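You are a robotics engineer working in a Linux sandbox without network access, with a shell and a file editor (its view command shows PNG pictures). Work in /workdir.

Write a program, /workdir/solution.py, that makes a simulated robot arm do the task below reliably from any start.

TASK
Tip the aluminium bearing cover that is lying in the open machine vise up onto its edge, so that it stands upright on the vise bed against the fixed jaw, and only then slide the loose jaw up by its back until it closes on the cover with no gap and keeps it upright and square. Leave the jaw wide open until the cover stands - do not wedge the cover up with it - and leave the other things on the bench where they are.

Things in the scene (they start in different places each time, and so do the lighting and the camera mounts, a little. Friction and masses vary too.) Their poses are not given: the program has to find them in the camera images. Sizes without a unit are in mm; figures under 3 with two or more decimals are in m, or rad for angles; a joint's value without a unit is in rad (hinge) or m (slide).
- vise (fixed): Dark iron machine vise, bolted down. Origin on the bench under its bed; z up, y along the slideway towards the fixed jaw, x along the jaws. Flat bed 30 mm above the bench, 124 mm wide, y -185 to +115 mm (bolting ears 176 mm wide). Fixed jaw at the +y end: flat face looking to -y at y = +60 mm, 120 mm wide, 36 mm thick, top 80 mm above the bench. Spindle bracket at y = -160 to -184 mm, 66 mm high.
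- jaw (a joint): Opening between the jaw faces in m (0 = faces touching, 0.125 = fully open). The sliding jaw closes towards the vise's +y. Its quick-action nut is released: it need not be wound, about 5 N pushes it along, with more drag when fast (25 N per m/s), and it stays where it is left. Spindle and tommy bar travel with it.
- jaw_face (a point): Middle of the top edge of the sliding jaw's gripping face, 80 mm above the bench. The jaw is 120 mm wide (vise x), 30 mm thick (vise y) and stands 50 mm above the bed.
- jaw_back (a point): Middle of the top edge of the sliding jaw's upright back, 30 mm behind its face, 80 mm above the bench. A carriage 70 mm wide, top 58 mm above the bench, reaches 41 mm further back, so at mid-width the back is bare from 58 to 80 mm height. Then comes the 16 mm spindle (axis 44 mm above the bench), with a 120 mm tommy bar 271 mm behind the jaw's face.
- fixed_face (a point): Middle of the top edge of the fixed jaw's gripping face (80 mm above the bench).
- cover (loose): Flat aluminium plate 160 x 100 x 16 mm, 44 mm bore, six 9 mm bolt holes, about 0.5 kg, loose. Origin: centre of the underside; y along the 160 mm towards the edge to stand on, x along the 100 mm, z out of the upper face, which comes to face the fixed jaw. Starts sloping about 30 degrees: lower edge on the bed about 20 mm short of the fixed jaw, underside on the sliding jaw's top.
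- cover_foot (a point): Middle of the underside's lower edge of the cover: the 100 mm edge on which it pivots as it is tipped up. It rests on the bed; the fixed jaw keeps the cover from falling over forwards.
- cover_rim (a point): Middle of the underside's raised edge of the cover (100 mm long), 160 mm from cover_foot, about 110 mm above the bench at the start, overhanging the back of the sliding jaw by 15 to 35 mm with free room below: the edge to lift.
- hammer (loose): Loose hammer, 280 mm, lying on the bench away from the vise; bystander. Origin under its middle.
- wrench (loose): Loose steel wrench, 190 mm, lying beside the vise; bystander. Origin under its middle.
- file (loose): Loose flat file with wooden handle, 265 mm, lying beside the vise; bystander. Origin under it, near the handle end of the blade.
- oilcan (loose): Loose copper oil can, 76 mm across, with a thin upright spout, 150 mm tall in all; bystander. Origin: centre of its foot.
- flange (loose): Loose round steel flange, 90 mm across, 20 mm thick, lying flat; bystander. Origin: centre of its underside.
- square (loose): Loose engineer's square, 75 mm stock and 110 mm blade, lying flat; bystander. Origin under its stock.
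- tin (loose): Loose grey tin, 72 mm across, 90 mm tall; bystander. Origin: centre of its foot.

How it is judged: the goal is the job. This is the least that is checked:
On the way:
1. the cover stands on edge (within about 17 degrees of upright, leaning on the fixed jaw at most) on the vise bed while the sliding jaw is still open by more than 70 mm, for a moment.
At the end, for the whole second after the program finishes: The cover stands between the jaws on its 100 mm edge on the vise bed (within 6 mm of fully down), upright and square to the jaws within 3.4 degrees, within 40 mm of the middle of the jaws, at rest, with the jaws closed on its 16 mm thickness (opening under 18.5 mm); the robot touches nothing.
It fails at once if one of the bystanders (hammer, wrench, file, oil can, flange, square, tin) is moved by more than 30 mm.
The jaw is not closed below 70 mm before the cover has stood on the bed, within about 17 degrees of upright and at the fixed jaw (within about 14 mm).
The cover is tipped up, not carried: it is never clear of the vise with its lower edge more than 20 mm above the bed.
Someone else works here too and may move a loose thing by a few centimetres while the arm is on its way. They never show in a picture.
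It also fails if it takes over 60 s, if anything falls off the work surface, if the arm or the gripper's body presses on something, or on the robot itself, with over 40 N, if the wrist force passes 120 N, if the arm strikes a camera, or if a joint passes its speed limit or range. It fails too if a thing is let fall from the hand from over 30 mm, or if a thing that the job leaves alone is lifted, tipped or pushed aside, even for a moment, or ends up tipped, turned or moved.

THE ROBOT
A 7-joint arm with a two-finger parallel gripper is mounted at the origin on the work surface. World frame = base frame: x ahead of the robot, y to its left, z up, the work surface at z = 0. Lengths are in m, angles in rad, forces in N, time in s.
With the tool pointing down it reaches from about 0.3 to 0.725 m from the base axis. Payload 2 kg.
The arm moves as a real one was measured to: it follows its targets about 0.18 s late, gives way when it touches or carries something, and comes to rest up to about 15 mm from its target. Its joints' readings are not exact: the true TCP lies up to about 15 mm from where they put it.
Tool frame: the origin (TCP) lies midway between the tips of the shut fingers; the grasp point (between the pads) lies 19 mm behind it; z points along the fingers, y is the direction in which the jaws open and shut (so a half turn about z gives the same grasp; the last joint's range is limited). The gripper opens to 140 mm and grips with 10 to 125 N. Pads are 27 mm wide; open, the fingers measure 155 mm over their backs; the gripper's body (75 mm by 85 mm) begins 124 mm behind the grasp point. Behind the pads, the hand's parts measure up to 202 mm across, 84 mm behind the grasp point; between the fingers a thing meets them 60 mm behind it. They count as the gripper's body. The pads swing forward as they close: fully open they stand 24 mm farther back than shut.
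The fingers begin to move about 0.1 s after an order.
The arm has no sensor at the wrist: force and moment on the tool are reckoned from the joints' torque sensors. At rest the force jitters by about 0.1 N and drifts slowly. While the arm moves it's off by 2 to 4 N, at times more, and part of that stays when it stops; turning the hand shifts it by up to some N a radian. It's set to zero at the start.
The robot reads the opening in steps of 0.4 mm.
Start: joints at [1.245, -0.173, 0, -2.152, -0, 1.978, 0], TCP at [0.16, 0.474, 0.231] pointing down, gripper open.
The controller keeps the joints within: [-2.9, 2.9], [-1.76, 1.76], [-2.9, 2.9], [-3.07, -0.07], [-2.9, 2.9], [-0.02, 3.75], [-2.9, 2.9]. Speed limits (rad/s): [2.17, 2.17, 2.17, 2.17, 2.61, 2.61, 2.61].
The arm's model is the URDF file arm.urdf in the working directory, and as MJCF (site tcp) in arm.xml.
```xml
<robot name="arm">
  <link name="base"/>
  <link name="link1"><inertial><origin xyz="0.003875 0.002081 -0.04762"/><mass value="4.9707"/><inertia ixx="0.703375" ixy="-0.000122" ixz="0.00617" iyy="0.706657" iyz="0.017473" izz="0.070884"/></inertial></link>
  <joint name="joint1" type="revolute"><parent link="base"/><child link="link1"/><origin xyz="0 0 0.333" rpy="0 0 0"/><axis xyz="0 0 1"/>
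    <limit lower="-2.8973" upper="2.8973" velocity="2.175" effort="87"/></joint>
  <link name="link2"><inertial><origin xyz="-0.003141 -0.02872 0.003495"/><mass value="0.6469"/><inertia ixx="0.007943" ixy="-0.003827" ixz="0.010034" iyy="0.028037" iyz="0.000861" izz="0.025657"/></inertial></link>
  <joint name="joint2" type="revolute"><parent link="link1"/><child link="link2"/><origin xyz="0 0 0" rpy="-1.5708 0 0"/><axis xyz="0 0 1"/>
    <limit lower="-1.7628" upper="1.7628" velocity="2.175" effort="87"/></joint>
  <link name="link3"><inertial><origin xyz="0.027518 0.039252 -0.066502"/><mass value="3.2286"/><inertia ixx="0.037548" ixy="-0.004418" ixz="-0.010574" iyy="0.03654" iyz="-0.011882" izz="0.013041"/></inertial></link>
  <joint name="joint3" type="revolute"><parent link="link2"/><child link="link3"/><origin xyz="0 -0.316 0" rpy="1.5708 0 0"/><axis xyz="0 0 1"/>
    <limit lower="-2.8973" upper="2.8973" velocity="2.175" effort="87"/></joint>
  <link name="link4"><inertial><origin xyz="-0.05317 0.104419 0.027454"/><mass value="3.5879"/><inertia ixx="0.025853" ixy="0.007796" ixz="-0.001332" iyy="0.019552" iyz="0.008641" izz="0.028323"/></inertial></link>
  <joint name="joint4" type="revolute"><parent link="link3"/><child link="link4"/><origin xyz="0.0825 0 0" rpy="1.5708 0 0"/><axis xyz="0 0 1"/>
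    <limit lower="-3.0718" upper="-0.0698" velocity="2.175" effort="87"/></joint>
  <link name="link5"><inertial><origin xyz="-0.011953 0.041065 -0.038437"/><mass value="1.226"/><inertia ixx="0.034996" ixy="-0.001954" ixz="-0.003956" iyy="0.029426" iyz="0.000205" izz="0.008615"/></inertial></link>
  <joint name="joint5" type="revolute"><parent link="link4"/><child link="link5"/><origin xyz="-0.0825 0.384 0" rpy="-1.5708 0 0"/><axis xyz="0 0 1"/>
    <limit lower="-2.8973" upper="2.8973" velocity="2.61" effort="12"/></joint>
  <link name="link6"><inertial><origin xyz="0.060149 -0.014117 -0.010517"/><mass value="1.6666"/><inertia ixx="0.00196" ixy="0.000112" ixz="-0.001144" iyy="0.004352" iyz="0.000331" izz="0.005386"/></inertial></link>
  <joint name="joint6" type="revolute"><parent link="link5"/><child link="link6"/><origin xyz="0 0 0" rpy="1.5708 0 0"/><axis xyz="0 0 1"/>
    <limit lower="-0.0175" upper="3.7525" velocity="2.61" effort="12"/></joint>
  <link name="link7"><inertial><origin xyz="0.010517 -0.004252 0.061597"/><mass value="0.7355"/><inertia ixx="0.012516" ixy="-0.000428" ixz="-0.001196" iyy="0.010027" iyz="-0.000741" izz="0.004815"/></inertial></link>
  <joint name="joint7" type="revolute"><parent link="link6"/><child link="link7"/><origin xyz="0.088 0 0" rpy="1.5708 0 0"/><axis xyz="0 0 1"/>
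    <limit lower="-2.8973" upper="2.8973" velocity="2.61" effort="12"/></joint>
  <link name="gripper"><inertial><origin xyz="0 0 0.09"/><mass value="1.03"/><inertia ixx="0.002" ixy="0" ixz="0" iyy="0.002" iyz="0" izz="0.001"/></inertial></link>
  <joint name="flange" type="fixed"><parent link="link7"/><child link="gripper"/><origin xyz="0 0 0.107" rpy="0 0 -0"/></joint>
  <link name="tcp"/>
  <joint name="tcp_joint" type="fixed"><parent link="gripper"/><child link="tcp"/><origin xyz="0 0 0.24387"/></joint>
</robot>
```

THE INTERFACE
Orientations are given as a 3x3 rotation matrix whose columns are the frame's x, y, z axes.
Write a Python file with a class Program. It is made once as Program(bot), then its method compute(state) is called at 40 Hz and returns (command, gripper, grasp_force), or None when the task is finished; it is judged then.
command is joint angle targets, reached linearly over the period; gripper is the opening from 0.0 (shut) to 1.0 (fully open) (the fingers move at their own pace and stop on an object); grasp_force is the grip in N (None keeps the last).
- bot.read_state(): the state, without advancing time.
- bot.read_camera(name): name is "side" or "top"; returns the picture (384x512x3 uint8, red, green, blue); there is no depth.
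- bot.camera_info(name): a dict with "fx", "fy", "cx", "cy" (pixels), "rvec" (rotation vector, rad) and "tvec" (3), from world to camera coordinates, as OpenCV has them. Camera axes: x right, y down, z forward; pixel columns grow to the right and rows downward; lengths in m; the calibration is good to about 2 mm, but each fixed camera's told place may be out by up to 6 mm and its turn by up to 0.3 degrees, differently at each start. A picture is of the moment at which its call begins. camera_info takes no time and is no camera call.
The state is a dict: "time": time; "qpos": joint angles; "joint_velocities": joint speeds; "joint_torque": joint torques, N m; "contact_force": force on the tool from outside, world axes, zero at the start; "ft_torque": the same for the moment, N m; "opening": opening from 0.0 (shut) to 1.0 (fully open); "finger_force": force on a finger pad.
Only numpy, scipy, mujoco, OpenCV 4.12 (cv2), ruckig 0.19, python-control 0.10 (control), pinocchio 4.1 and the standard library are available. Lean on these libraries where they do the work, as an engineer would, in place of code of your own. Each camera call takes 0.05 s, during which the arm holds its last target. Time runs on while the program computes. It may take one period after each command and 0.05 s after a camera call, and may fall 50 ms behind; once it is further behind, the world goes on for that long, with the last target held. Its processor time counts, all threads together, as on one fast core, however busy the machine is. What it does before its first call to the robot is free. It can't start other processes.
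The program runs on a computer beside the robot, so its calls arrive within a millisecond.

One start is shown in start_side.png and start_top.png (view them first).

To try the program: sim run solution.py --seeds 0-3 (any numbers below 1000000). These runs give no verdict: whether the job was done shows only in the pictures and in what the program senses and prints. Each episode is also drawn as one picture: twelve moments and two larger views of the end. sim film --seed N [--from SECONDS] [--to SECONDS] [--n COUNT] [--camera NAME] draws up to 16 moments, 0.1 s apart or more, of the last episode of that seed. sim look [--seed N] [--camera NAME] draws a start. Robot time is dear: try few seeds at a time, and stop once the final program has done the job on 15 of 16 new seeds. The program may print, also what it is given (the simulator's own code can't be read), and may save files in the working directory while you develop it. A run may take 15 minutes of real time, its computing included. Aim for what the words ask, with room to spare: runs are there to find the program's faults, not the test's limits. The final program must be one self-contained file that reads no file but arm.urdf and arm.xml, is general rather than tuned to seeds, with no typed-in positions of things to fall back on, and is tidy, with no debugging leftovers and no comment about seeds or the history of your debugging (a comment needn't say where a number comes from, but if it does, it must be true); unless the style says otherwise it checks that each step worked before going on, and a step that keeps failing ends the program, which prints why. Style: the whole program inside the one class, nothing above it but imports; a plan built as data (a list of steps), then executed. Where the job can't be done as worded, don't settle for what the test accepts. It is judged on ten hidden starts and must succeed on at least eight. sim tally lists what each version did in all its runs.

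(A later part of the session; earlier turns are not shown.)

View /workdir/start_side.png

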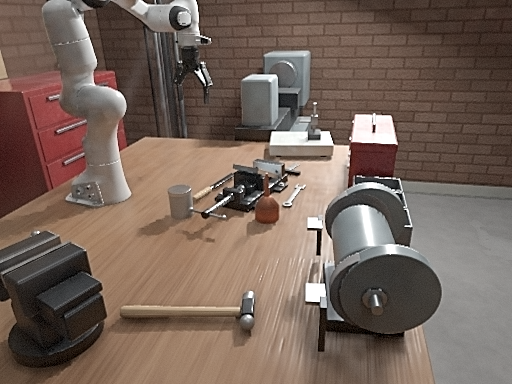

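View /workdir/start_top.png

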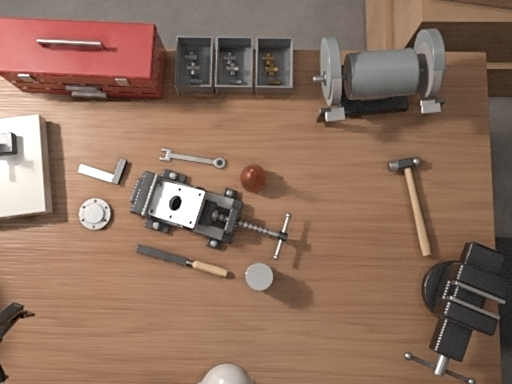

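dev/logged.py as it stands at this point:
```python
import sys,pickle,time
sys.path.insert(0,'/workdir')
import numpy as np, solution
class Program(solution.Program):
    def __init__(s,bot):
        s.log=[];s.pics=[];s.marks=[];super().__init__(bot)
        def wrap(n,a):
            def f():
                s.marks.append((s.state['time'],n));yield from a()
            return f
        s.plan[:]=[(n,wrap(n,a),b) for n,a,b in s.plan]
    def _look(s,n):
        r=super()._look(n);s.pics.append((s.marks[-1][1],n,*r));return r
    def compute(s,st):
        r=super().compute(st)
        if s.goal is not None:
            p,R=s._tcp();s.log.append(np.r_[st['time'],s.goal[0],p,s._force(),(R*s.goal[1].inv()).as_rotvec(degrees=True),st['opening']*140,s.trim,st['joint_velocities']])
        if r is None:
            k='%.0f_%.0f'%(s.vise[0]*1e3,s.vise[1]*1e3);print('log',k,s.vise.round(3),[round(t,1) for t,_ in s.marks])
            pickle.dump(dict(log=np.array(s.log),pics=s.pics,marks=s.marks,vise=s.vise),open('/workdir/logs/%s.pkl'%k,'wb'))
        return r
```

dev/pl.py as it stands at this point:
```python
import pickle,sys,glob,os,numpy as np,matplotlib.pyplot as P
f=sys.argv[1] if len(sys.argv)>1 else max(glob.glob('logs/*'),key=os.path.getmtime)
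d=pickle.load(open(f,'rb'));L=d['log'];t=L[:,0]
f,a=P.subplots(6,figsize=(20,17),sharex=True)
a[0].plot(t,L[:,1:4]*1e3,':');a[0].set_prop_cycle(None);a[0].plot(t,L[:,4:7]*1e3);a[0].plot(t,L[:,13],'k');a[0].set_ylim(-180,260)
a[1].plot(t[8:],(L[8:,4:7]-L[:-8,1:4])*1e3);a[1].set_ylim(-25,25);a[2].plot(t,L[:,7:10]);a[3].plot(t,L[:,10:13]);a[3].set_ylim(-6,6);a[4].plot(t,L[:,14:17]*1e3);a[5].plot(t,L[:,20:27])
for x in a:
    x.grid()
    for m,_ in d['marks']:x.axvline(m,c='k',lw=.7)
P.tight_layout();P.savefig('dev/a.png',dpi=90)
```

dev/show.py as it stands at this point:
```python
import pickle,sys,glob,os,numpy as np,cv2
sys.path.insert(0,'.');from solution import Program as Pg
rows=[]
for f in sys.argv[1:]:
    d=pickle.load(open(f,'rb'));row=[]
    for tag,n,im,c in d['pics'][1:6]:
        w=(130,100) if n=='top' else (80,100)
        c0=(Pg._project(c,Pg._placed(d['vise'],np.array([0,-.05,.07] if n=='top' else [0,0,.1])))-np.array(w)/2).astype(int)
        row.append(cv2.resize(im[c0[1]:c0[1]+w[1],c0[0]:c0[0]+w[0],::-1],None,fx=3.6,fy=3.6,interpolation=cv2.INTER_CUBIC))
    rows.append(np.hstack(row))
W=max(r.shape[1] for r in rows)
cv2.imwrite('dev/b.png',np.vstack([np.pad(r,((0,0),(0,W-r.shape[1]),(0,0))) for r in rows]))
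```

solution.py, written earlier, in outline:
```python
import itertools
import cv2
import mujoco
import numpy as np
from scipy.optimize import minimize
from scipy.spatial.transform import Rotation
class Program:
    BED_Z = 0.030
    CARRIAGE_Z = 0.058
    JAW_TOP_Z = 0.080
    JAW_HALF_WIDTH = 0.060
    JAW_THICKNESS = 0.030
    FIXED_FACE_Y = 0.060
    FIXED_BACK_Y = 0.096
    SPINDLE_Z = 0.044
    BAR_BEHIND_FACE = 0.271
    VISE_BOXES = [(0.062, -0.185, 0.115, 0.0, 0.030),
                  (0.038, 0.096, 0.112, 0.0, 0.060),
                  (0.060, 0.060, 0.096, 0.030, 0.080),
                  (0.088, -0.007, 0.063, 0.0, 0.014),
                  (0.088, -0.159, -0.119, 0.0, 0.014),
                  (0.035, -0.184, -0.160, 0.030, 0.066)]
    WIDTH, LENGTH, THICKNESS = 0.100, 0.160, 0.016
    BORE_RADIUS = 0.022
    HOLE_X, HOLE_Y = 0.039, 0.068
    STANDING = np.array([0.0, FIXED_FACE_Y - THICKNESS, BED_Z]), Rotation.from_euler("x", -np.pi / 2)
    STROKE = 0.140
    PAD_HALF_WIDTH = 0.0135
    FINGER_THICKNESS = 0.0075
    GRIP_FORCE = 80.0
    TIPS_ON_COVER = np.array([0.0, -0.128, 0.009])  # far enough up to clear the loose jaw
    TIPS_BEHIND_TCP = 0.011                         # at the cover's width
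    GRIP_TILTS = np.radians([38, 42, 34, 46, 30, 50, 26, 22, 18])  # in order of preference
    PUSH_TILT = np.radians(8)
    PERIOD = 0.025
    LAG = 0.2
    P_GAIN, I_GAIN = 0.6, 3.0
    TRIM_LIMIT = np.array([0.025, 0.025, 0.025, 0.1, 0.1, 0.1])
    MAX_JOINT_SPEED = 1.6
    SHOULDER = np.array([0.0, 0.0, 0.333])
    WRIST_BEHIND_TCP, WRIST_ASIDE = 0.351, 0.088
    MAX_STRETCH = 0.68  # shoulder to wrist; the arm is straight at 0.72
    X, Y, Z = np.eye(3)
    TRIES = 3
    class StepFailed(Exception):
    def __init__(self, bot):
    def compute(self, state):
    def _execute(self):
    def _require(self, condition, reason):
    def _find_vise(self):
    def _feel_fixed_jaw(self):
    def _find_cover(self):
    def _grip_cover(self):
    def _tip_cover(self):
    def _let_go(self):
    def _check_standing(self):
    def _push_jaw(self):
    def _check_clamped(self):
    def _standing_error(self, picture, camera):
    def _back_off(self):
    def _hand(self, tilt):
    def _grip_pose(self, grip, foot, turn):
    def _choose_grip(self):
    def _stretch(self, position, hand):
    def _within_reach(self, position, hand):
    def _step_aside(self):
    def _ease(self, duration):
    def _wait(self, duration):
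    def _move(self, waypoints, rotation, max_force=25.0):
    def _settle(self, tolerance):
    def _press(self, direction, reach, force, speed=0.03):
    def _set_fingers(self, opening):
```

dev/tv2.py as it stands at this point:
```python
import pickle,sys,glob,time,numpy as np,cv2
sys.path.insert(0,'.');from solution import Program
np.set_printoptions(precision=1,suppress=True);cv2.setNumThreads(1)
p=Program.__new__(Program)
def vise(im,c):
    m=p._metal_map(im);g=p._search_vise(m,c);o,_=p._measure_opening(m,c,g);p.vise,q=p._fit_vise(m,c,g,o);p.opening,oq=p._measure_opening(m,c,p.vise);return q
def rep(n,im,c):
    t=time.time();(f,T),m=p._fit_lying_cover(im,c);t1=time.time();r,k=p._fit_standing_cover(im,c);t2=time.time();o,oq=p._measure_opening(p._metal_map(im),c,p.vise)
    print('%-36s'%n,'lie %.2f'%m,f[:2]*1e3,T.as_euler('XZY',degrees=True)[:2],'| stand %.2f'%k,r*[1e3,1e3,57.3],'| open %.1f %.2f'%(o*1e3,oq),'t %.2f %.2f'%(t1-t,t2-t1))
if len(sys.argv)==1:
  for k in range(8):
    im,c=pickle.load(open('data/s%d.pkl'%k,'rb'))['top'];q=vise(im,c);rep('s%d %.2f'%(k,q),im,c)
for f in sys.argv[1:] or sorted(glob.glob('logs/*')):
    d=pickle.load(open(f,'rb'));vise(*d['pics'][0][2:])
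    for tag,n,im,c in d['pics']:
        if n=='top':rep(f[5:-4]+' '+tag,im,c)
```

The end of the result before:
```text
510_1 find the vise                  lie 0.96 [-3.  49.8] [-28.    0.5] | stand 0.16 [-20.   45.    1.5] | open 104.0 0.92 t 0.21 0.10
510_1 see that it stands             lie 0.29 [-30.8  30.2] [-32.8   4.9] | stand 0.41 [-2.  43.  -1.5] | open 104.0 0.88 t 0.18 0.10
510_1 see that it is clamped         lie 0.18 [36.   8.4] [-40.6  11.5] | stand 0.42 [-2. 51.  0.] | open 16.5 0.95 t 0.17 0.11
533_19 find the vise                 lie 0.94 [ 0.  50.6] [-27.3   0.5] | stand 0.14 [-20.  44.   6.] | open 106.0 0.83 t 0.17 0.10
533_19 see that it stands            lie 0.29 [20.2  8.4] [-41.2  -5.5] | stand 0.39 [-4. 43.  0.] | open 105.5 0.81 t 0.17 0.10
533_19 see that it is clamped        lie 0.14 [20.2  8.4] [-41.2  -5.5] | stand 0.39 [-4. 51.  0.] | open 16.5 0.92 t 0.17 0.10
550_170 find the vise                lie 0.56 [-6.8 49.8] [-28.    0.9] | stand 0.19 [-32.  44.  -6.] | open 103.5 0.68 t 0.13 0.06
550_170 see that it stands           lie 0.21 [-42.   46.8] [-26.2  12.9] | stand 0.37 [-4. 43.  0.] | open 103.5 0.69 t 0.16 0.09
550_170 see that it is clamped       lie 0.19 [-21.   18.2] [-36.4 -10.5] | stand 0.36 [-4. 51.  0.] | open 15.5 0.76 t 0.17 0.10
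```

```bash
cd /workdir; mkdir -p logs_old; mv logs/* logs_old; sim run dev/logged.py --seeds 4-7; python dev/pl.py; python dev/show.py logs/*
```

View /workdir/dev/a.png

View /workdir/dev/b.png

```text
seed 4: ran (41.52 s, 0.82 s of it while the program computed)
  peaks (forces smoothed over 0.04 s; joint_speed as a share of its limit): {'wrist_N': 24.13, 'joint_speed': 0.51}
  printed:
    cover [-0.0038  0.049   0.0302] [-27.91407167   0.45836624   0.        ] 0.8859606 [ 0.01100012 -0.00337069  0.0071104 ]
    seat [0.00148197 0.00576696 0.00390821] [-0.78450572 -0.07439092 -0.26233692] 87.47128732851706
    rim [3.46944695e-17 5.00000000e-02 0.00000000e+00] 0.41508526
    push -0.00010237599106481662 [-0.00077471  0.00060238  0.06819951] [ -3.77080087 -21.11080409   8.39147857]
    rim [3.46944695e-17 5.00000000e-02 0.00000000e+00] 0.40607673
    opening 0.0155
    Done: the cover stands clamped in the vise.
    log 593_64 [ 0.593  0.064 -0.342] [0.0, 0.0, 12.0, 14.0, 18.3, 24.2, 26.9, 28.2, 38.3]
seed 5: ran (41.73 s, 0.85 s of it while the program computed)
  peaks (forces smoothed over 0.04 s; joint_speed as a share of its limit): {'wrist_N': 25.45, 'joint_speed': 0.51}
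  printed:
    cover [-0.0044  0.049   0.0302] [-2.85577860e+01 -4.58366236e-01 -1.59027734e-15] 0.82621956 [ 0.00448113 -0.00339899  0.00708025]
    seat [0.00112591 0.0060324  0.00508911] [-0.74188077 -0.06104081 -0.17901914] 87.5697957551165
    rim [-0.002       0.049       0.02617994] 0.36256963
    push -0.00047968253122144654 [-0.00149746  0.00097968  0.06822963] [ -5.72804525 -23.48556517  10.72064897]
    rim [-0.004  0.05   0.   ] 0.4731356
    opening 0.016
    Done: the cover stands clamped in the vise.
    log 584_128 [ 0.584  0.128 -0.186] [0.0, 0.0, 12.2, 14.1, 18.5, 24.2, 26.8, 28.2, 38.5]
seed 6: ran (39.53 s, 0.88 s of it while the program computed)
  peaks (forces smoothed over 0.04 s; joint_speed as a share of its limit): {'wrist_N': 21.26, 'joint_speed': 0.47}
  printed:
    cover [-0.0022  0.0528  0.03  ] [-26.84273453   0.           0.        ] 0.791848 [ 0.00494435 -0.0011011   0.00635215]
    seat [0.00200777 0.00800581 0.00178442] [-0.74159525 -0.17891625 -0.06770312] 86.73149605609069
    rim [-0.006  0.051  0.   ] 0.38921154
    push 0.0002458571056652587 [0.0014084  0.00025414 0.06725588] [  3.47708201 -21.11796294   2.57133327]
    rim [-0.006  0.053  0.   ] 0.39953429
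    opening 0.0145
    Done: the cover stands clamped in the vise.
    log 556_23 [ 0.556  0.023 -0.106] [0.0, 0.0, 11.8, 13.8, 17.3, 23.1, 25.8, 27.1, 36.2]
seed 7: ran (41.64 s, 0.84 s of it while the program computed)
  peaks (forces smoothed over 0.04 s; joint_speed as a share of its limit): {'wrist_N': 21.71, 'joint_speed': 0.58}
  printed:
    cover [0.003  0.049  0.0302] [-28.16833124   0.45836624   0.        ] 0.87803316 [ 0.00764476 -0.00086061  0.00697095]
    seat [0.0015561  0.00557908 0.0039471 ] [-0.82740901 -0.06785911 -0.27963511] 87.2888405064441
    rim [3.46944695e-17 4.90000000e-02 0.00000000e+00] 0.38787216
    push 0.0003449785854671198 [-0.00070723  0.00015502  0.06809344] [ -3.99529274 -20.76047303   8.13184728]
    rim [-0.002       0.051       0.02617994] 0.40850306
    opening 0.016
    Done: the cover stands clamped in the vise.
    log 564_147 [ 0.564  0.147 -0.222] [0.0, 0.0, 12.2, 14.1, 18.5, 24.5, 27.1, 28.5, 38.4]
seed 4 drawn, picture: /workdir/pics/film_17_4.png
seed 5 drawn, picture: /workdir/pics/film_17_5.png
seed 6 drawn, picture: /workdir/pics/film_17_6.png
seed 7 drawn, picture: /workdir/pics/film_17_7.png
4 run
```

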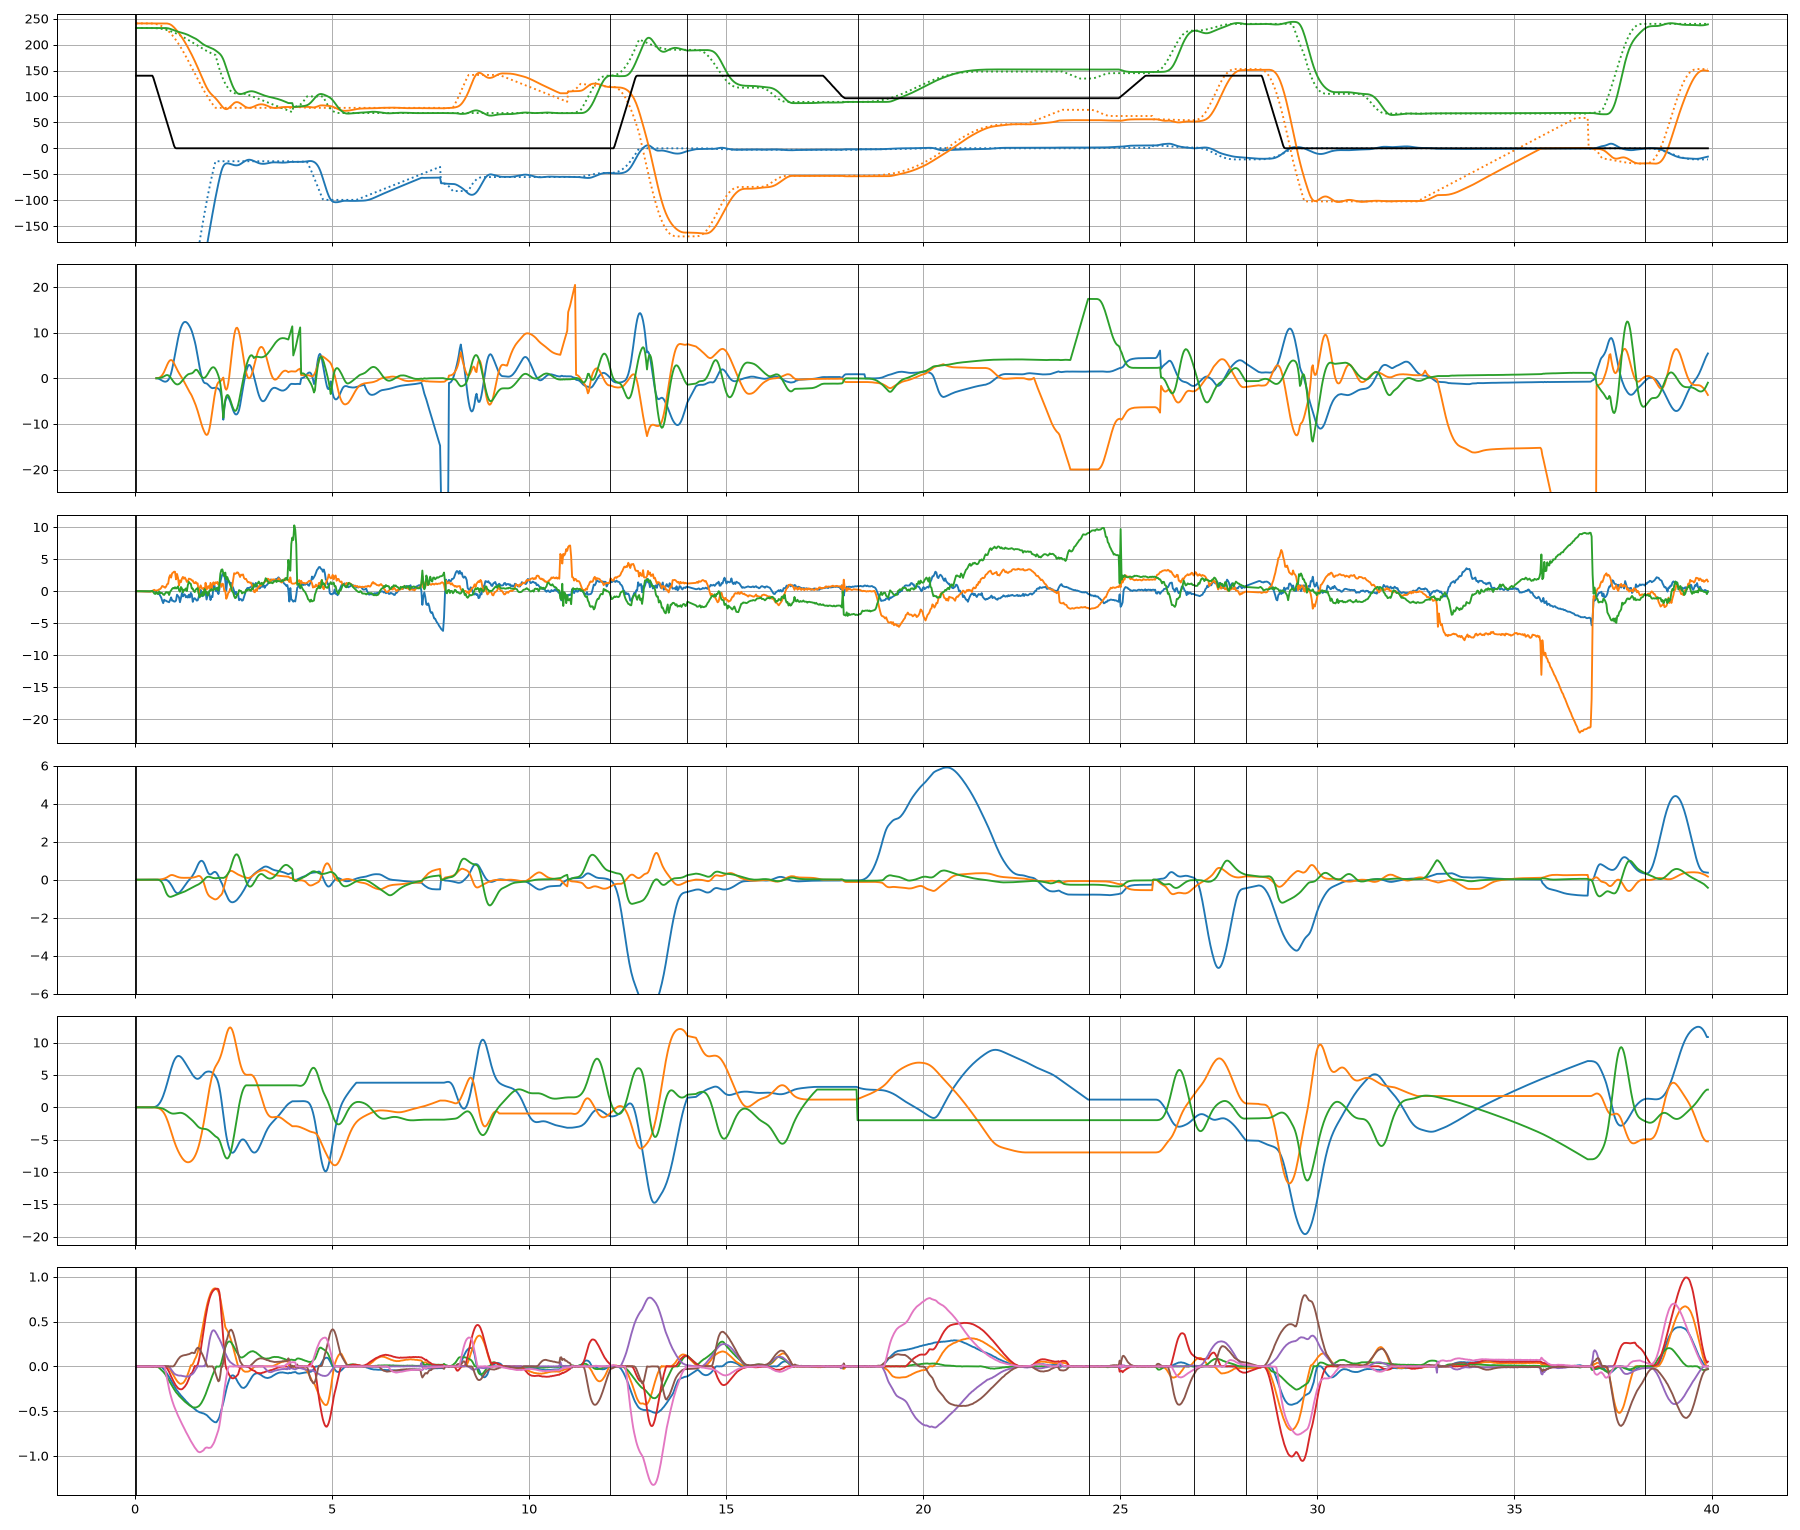

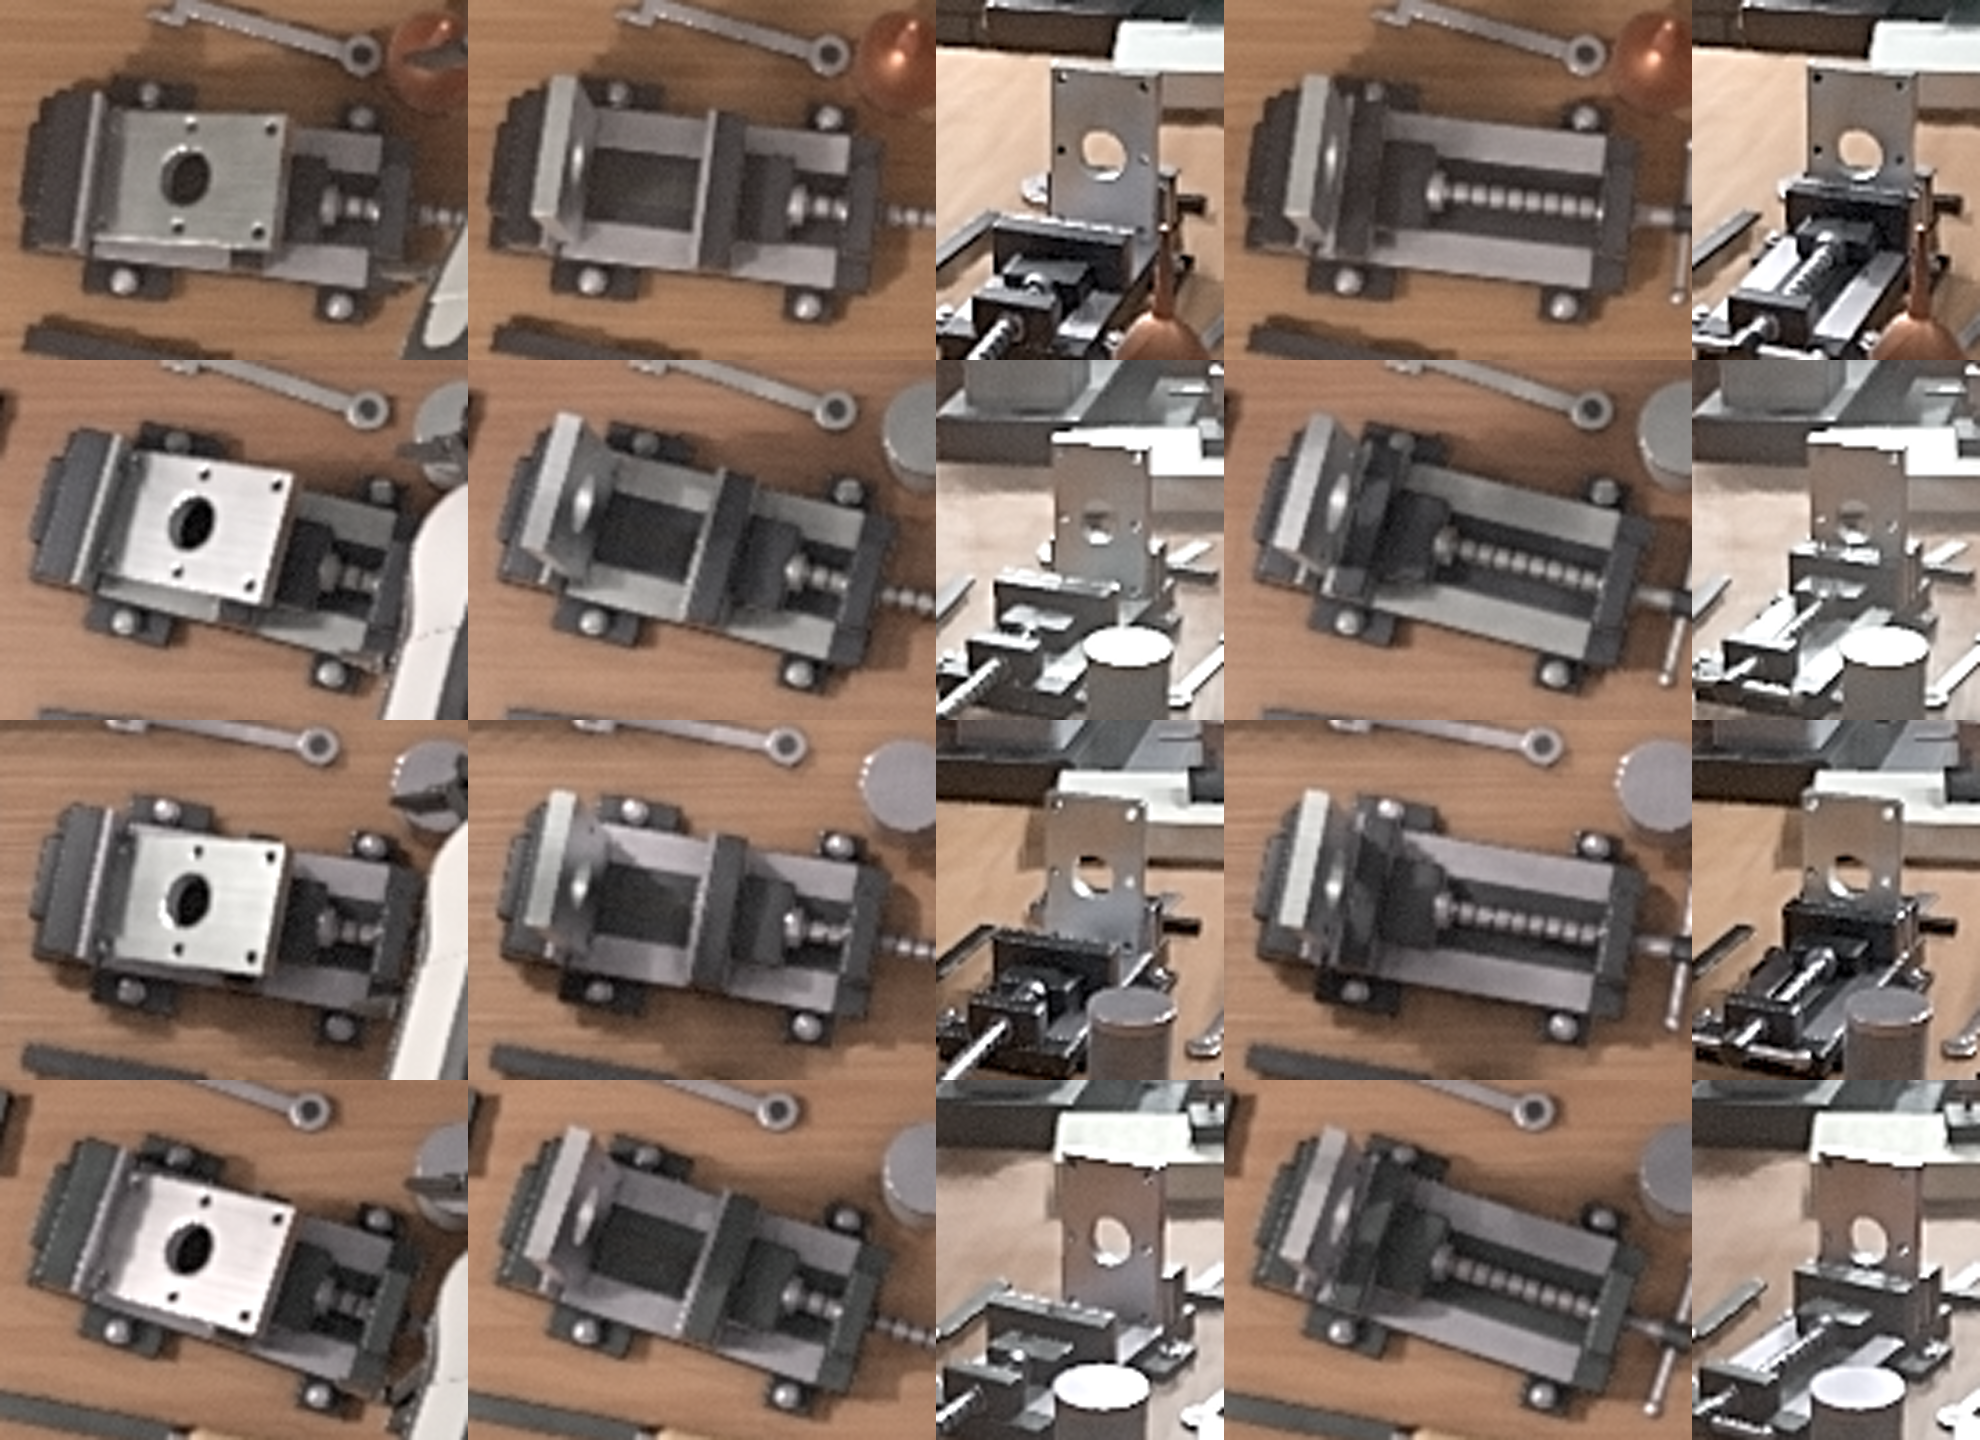

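```bash
cd /workdir; mkdir -p looks; for s in $(seq 100 147); do f=$(sim look --seed $s --camera top | awk '{print $2}'); mv $f looks/$s.png; done
cat > dev/tv3.py <<'E'
import pickle,sys,glob,numpy as np,cv2
sys.path.insert(0,'.');from solution import Program
np.set_printoptions(precision=1,suppress=True)
p=Program.__new__(Program);c=pickle.load(open('data/s0.pkl','rb'))['top'][1];out=[]
for f in sorted(glob.glob('looks/*')):
    im=cv2.imread(f)[...,::-1].copy()
    m=p._metal_map(im);g=p._search_vise(m,c);o,_=p._measure_opening(m,c,g);p.vise,q=p._fit_vise(m,c,g,o);p.opening,oq=p._measure_opening(m,c,p.vise)
    (ft,T),k=p._fit_lying_cover(im,c);r,s=p._fit_standing_cover(im,c)
    print(f[6:9],p.vise*[1e3,1e3,57.3],'%.2f open %.1f %.2f lie %.2f'%(q,p.opening*1e3,oq,k),ft[:2]*1e3,T.as_euler('XZY',degrees=True)[:2],'stand %.2f'%s)
    cv2.polylines(im,[p._project(c,p._placed(p.vise,T.apply([(-.05,0,.016),(.05,0,.016),(.05,-.16,.016),(-.05,-.16,.016)])+ft)).round().astype(np.int32)],True,(255,0,0))
    c0=p._project(c,p._placed(p.vise,np.array([0,-.1,0]))).astype(int);x=im[c0[1]-90:c0[1]+90,c0[0]-120:c0[0]+120,::-1].copy();cv2.putText(x,f[6:9],(2,12),0,.4,(0,255,255));out.append(x)
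cv2.imwrite('dev/a.png',np.vstack([np.hstack(out[j:j+8]) for j in range(0,48,8)]))
D=[]
for f in sorted(glob.glob('logs/*')+glob.glob('logs_old/*')):
    P=[x[2] for x in pickle.load(open(f,'rb'))['pics'] if x[1]=='top'];D.append(np.dstack([p._metal_map(P[0]),p._metal_map(P[-1]),p._metal_map(P[-1])])[60:360,30:480]*255)
cv2.imwrite('dev/b.png',np.vstack([np.hstack(D[j:j+4]) for j in(0,4)]))
E
python dev/tv3.py
```

View /workdir/dev/a.png

View /workdir/dev/b.png

```text
100 [588.8  94.3 -21.6] 0.83 open 110.5 0.75 lie 0.67 [-0.8 52. ] [-25.9   0.5] stand 0.17
101 [610.   43.    2.4] 0.81 open 105.0 0.80 lie 0.88 [-0.8 50.4] [-27.4   1.1] stand 0.14
102 [517.2  94.9  -9.5] 0.84 open 110.5 0.75 lie 0.76 [-0.8 50.4] [-26.3  -0.5] stand 0.17
103 [542.1   1.2  17.6] 0.86 open 107.5 0.88 lie 0.95 [-7.4 50.4] [-27.   -0.5] stand 0.13
104 [593.1  95.3 -18.4] 0.86 open 106.5 0.73 lie 0.85 [ 1.6 51.2] [-27.    0.5] stand 0.14
105 [566.2 161.6   1.7] 0.84 open 101.0 0.74 lie 0.87 [-8.2 48.2] [-29.2   0.5] stand 0.15
106 [588.3 -31.5  -2.6] 0.84 open 108.5 0.91 lie 0.85 [-10.4  50.6] [-26.6   0.9] stand 0.26
107 [578.4  47.9   9.7] 0.86 open 102.0 0.91 lie 0.78 [-12.  49.] [-28.8   0. ] stand 0.21
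108 [600.3  65.2  -5.8] 0.85 open 104.0 0.88 lie 0.93 [-11.2  50.6] [-27.8   0.5] stand 0.15
109 [530.  137.   -6.4] 0.83 open 107.5 0.87 lie 0.91 [-7.4 49. ] [-27.3   0.5] stand 0.20
110 [583.2  61.8  -1.3] 0.82 open 103.0 0.75 lie 0.85 [ 2.2 49.8] [-28.2  -0.5] stand 0.18
111 [507.9  -5.    7. ] 0.85 open 104.0 0.84 lie 0.94 [-11.2  47.6] [-28.4   1.1] stand 0.20
112 [514.5 122.4 -20.3] 0.85 open 106.5 0.79 lie 0.83 [-0.8 51.2] [-26.9  -0.9] stand 0.19
113 [520.4 -35.3   5.8] 0.59 open 102.0 0.89 lie 0.90 [ 7.4 52.8] [-27.7  -0.5] stand 0.08
114 [567.9  -6.4   8.9] 0.84 open 104.0 0.93 lie 0.83 [-1.6 50.6] [-27.7   0.9] stand 0.20
115 [553.5  95.4  17. ] 0.72 open 102.5 0.86 lie 0.91 [-0.8 46.8] [-29.   -1.1] stand 0.05
116 [503.9 125.1  21.8] 0.83 open 107.0 0.61 lie 0.80 [-1.6 53.6] [-26.2   0.9] stand 0.15
117 [571.4 -27.   -6. ] 0.85 open 106.0 0.86 lie 0.84 [-7.6 51.2] [-27.1   0.5] stand 0.16
118 [593.9 169.6 -14. ] 0.86 open 105.0 0.84 lie 0.89 [-9.  48.2] [-28.1  -0.5] stand 0.10
119 [572.8 121.3 -15. ] 0.86 open 104.0 0.80 lie 0.69 [-9. 52.] [-27.4   0.5] stand 0.19
120 [603.9 -45.    7.3] 0.84 open 108.5 0.92 lie 0.96 [-3.8 51.2] [-26.5   0.5] stand 0.19
121 [560.1  -9.2   4.4] 0.75 open 105.5 0.79 lie 0.92 [ 0.8 55. ] [-26.5   0. ] stand 0.12
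122 [592.5 179.3 -11.8] 0.82 open 110.0 0.78 lie 0.83 [-8.2 50.6] [-26.4   0. ] stand 0.08
123 [553.6 -46.1 -14.5] 0.84 open 103.0 0.91 lie 0.98 [ 0.8 50.4] [-27.9   1.1] stand 0.15
124 [576.4 105.9  11.9] 0.82 open 106.5 0.91 lie 0.87 [ 2.2 52.8] [-26.6   0.5] stand 0.19
125 [588.   57.4 -15.6] 0.81 open 102.5 0.88 lie 0.88 [ 3. 49.] [-28.7   0. ] stand 0.18
126 [516.7 162.2  22.3] 0.85 open 104.0 0.80 lie 0.86 [-10.4  52. ] [-27.4   0.5] stand 0.20
127 [491.  -20.3  20.2] 0.85 open 104.0 0.86 lie 0.61 [ 4.6 53.6] [-26.8  -1.5] stand 0.17
128 [557.3  62.6  -3.6] 0.84 open 100.0 0.74 lie 0.81 [-1.6 48.2] [-29.5   0. ] stand 0.15
129 [532.5 -12.   16.4] 0.84 open 108.0 0.92 lie 0.97 [ 0.  50.4] [-26.8   0.9] stand 0.16
130 [529.6 -50.4  -5.6] 0.85 open 108.5 0.91 lie 0.94 [-3.  52.8] [-26.3   0. ] stand 0.16
131 [569.6  91.6 -14.7] 0.85 open 101.5 0.92 lie 0.95 [ 1.6 48.2] [-28.9   0.9] stand 0.13
132 [511.4 108.   18.9] 0.85 open 104.5 0.88 lie 0.91 [-2.2 49. ] [-28.1   0. ] stand 0.20
133 [589.2  57.3   5.3] 0.78 open 106.0 0.80 lie 0.85 [-8.2 53.4] [-26.5   0.9] stand 0.10
134 [599.1  75.6  12.9] 0.74 open 100.5 0.89 lie 0.92 [-2.2 52.8] [-28.1   0.5] stand 0.13
135 [543.2  -3.9  22.7] 0.85 open 103.5 0.72 lie 0.77 [-7.6 51.2] [-27.6   0.9] stand 0.16
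136 [528.7 -35.7  -4.9] 0.75 open 106.0 0.80 lie 0.87 [-1.4 52.8] [-26.7  -0.9] stand 0.13
137 [565.6  21.4   6.4] 0.84 open 103.0 0.77 lie 0.81 [-3.8 49. ] [-28.4   0.5] stand 0.18
138 [569.2 124.4  19.3] 0.72 open 105.0 0.77 lie 0.88 [-2.2 52.8] [-27.1   0. ] stand 0.07
139 [523.5  78.5 -19. ] 0.83 open 107.0 0.68 lie 0.82 [-7.6 50.4] [-27.2   0. ] stand 0.11
140 [588.9  86.7 -14.2] 0.86 open 104.0 0.88 lie 0.96 [-3.8 47.4] [-28.6   0.5] stand 0.17
141 [586.1 159.9 -15.4] 0.85 open 107.5 0.90 lie 0.84 [-1.6 51.2] [-26.9   0. ] stand 0.13
142 [508.6 -16.5  20.5] 0.81 open 108.0 0.87 lie 0.85 [ 3.8 52. ] [-26.5   0.5] stand 0.13
143 [522.9 139.8   7.8] 0.81 open 106.5 0.77 lie 0.75 [ 2.2 53.6] [-26.4   0.9] stand 0.22
144 [563.9 -37.1 -17.1] 0.77 open 99.5 0.79 lie 0.92 [-8.2 49.8] [-29.2   0. ] stand 0.08
145 [554.1  -1.6 -12.1] 0.84 open 109.0 0.90 lie 0.94 [-1.4 52. ] [-26.2   0.5] stand 0.19
146 [587.2  16.6  -6.3] 0.69 open 101.0 0.82 lie 0.90 [-8.2 52. ] [-28.3   0. ] stand 0.06
147 [595.6 129.    2.8] 0.84 open 106.0 0.90 lie 0.88 [-9.  49.8] [-27.4   0.9] stand 0.22
[ WARN:0@28.802] global loadsave.cpp:1063 imwrite_ Unsupported depth image for selected encoder is fallbacked to CV_8U.
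```

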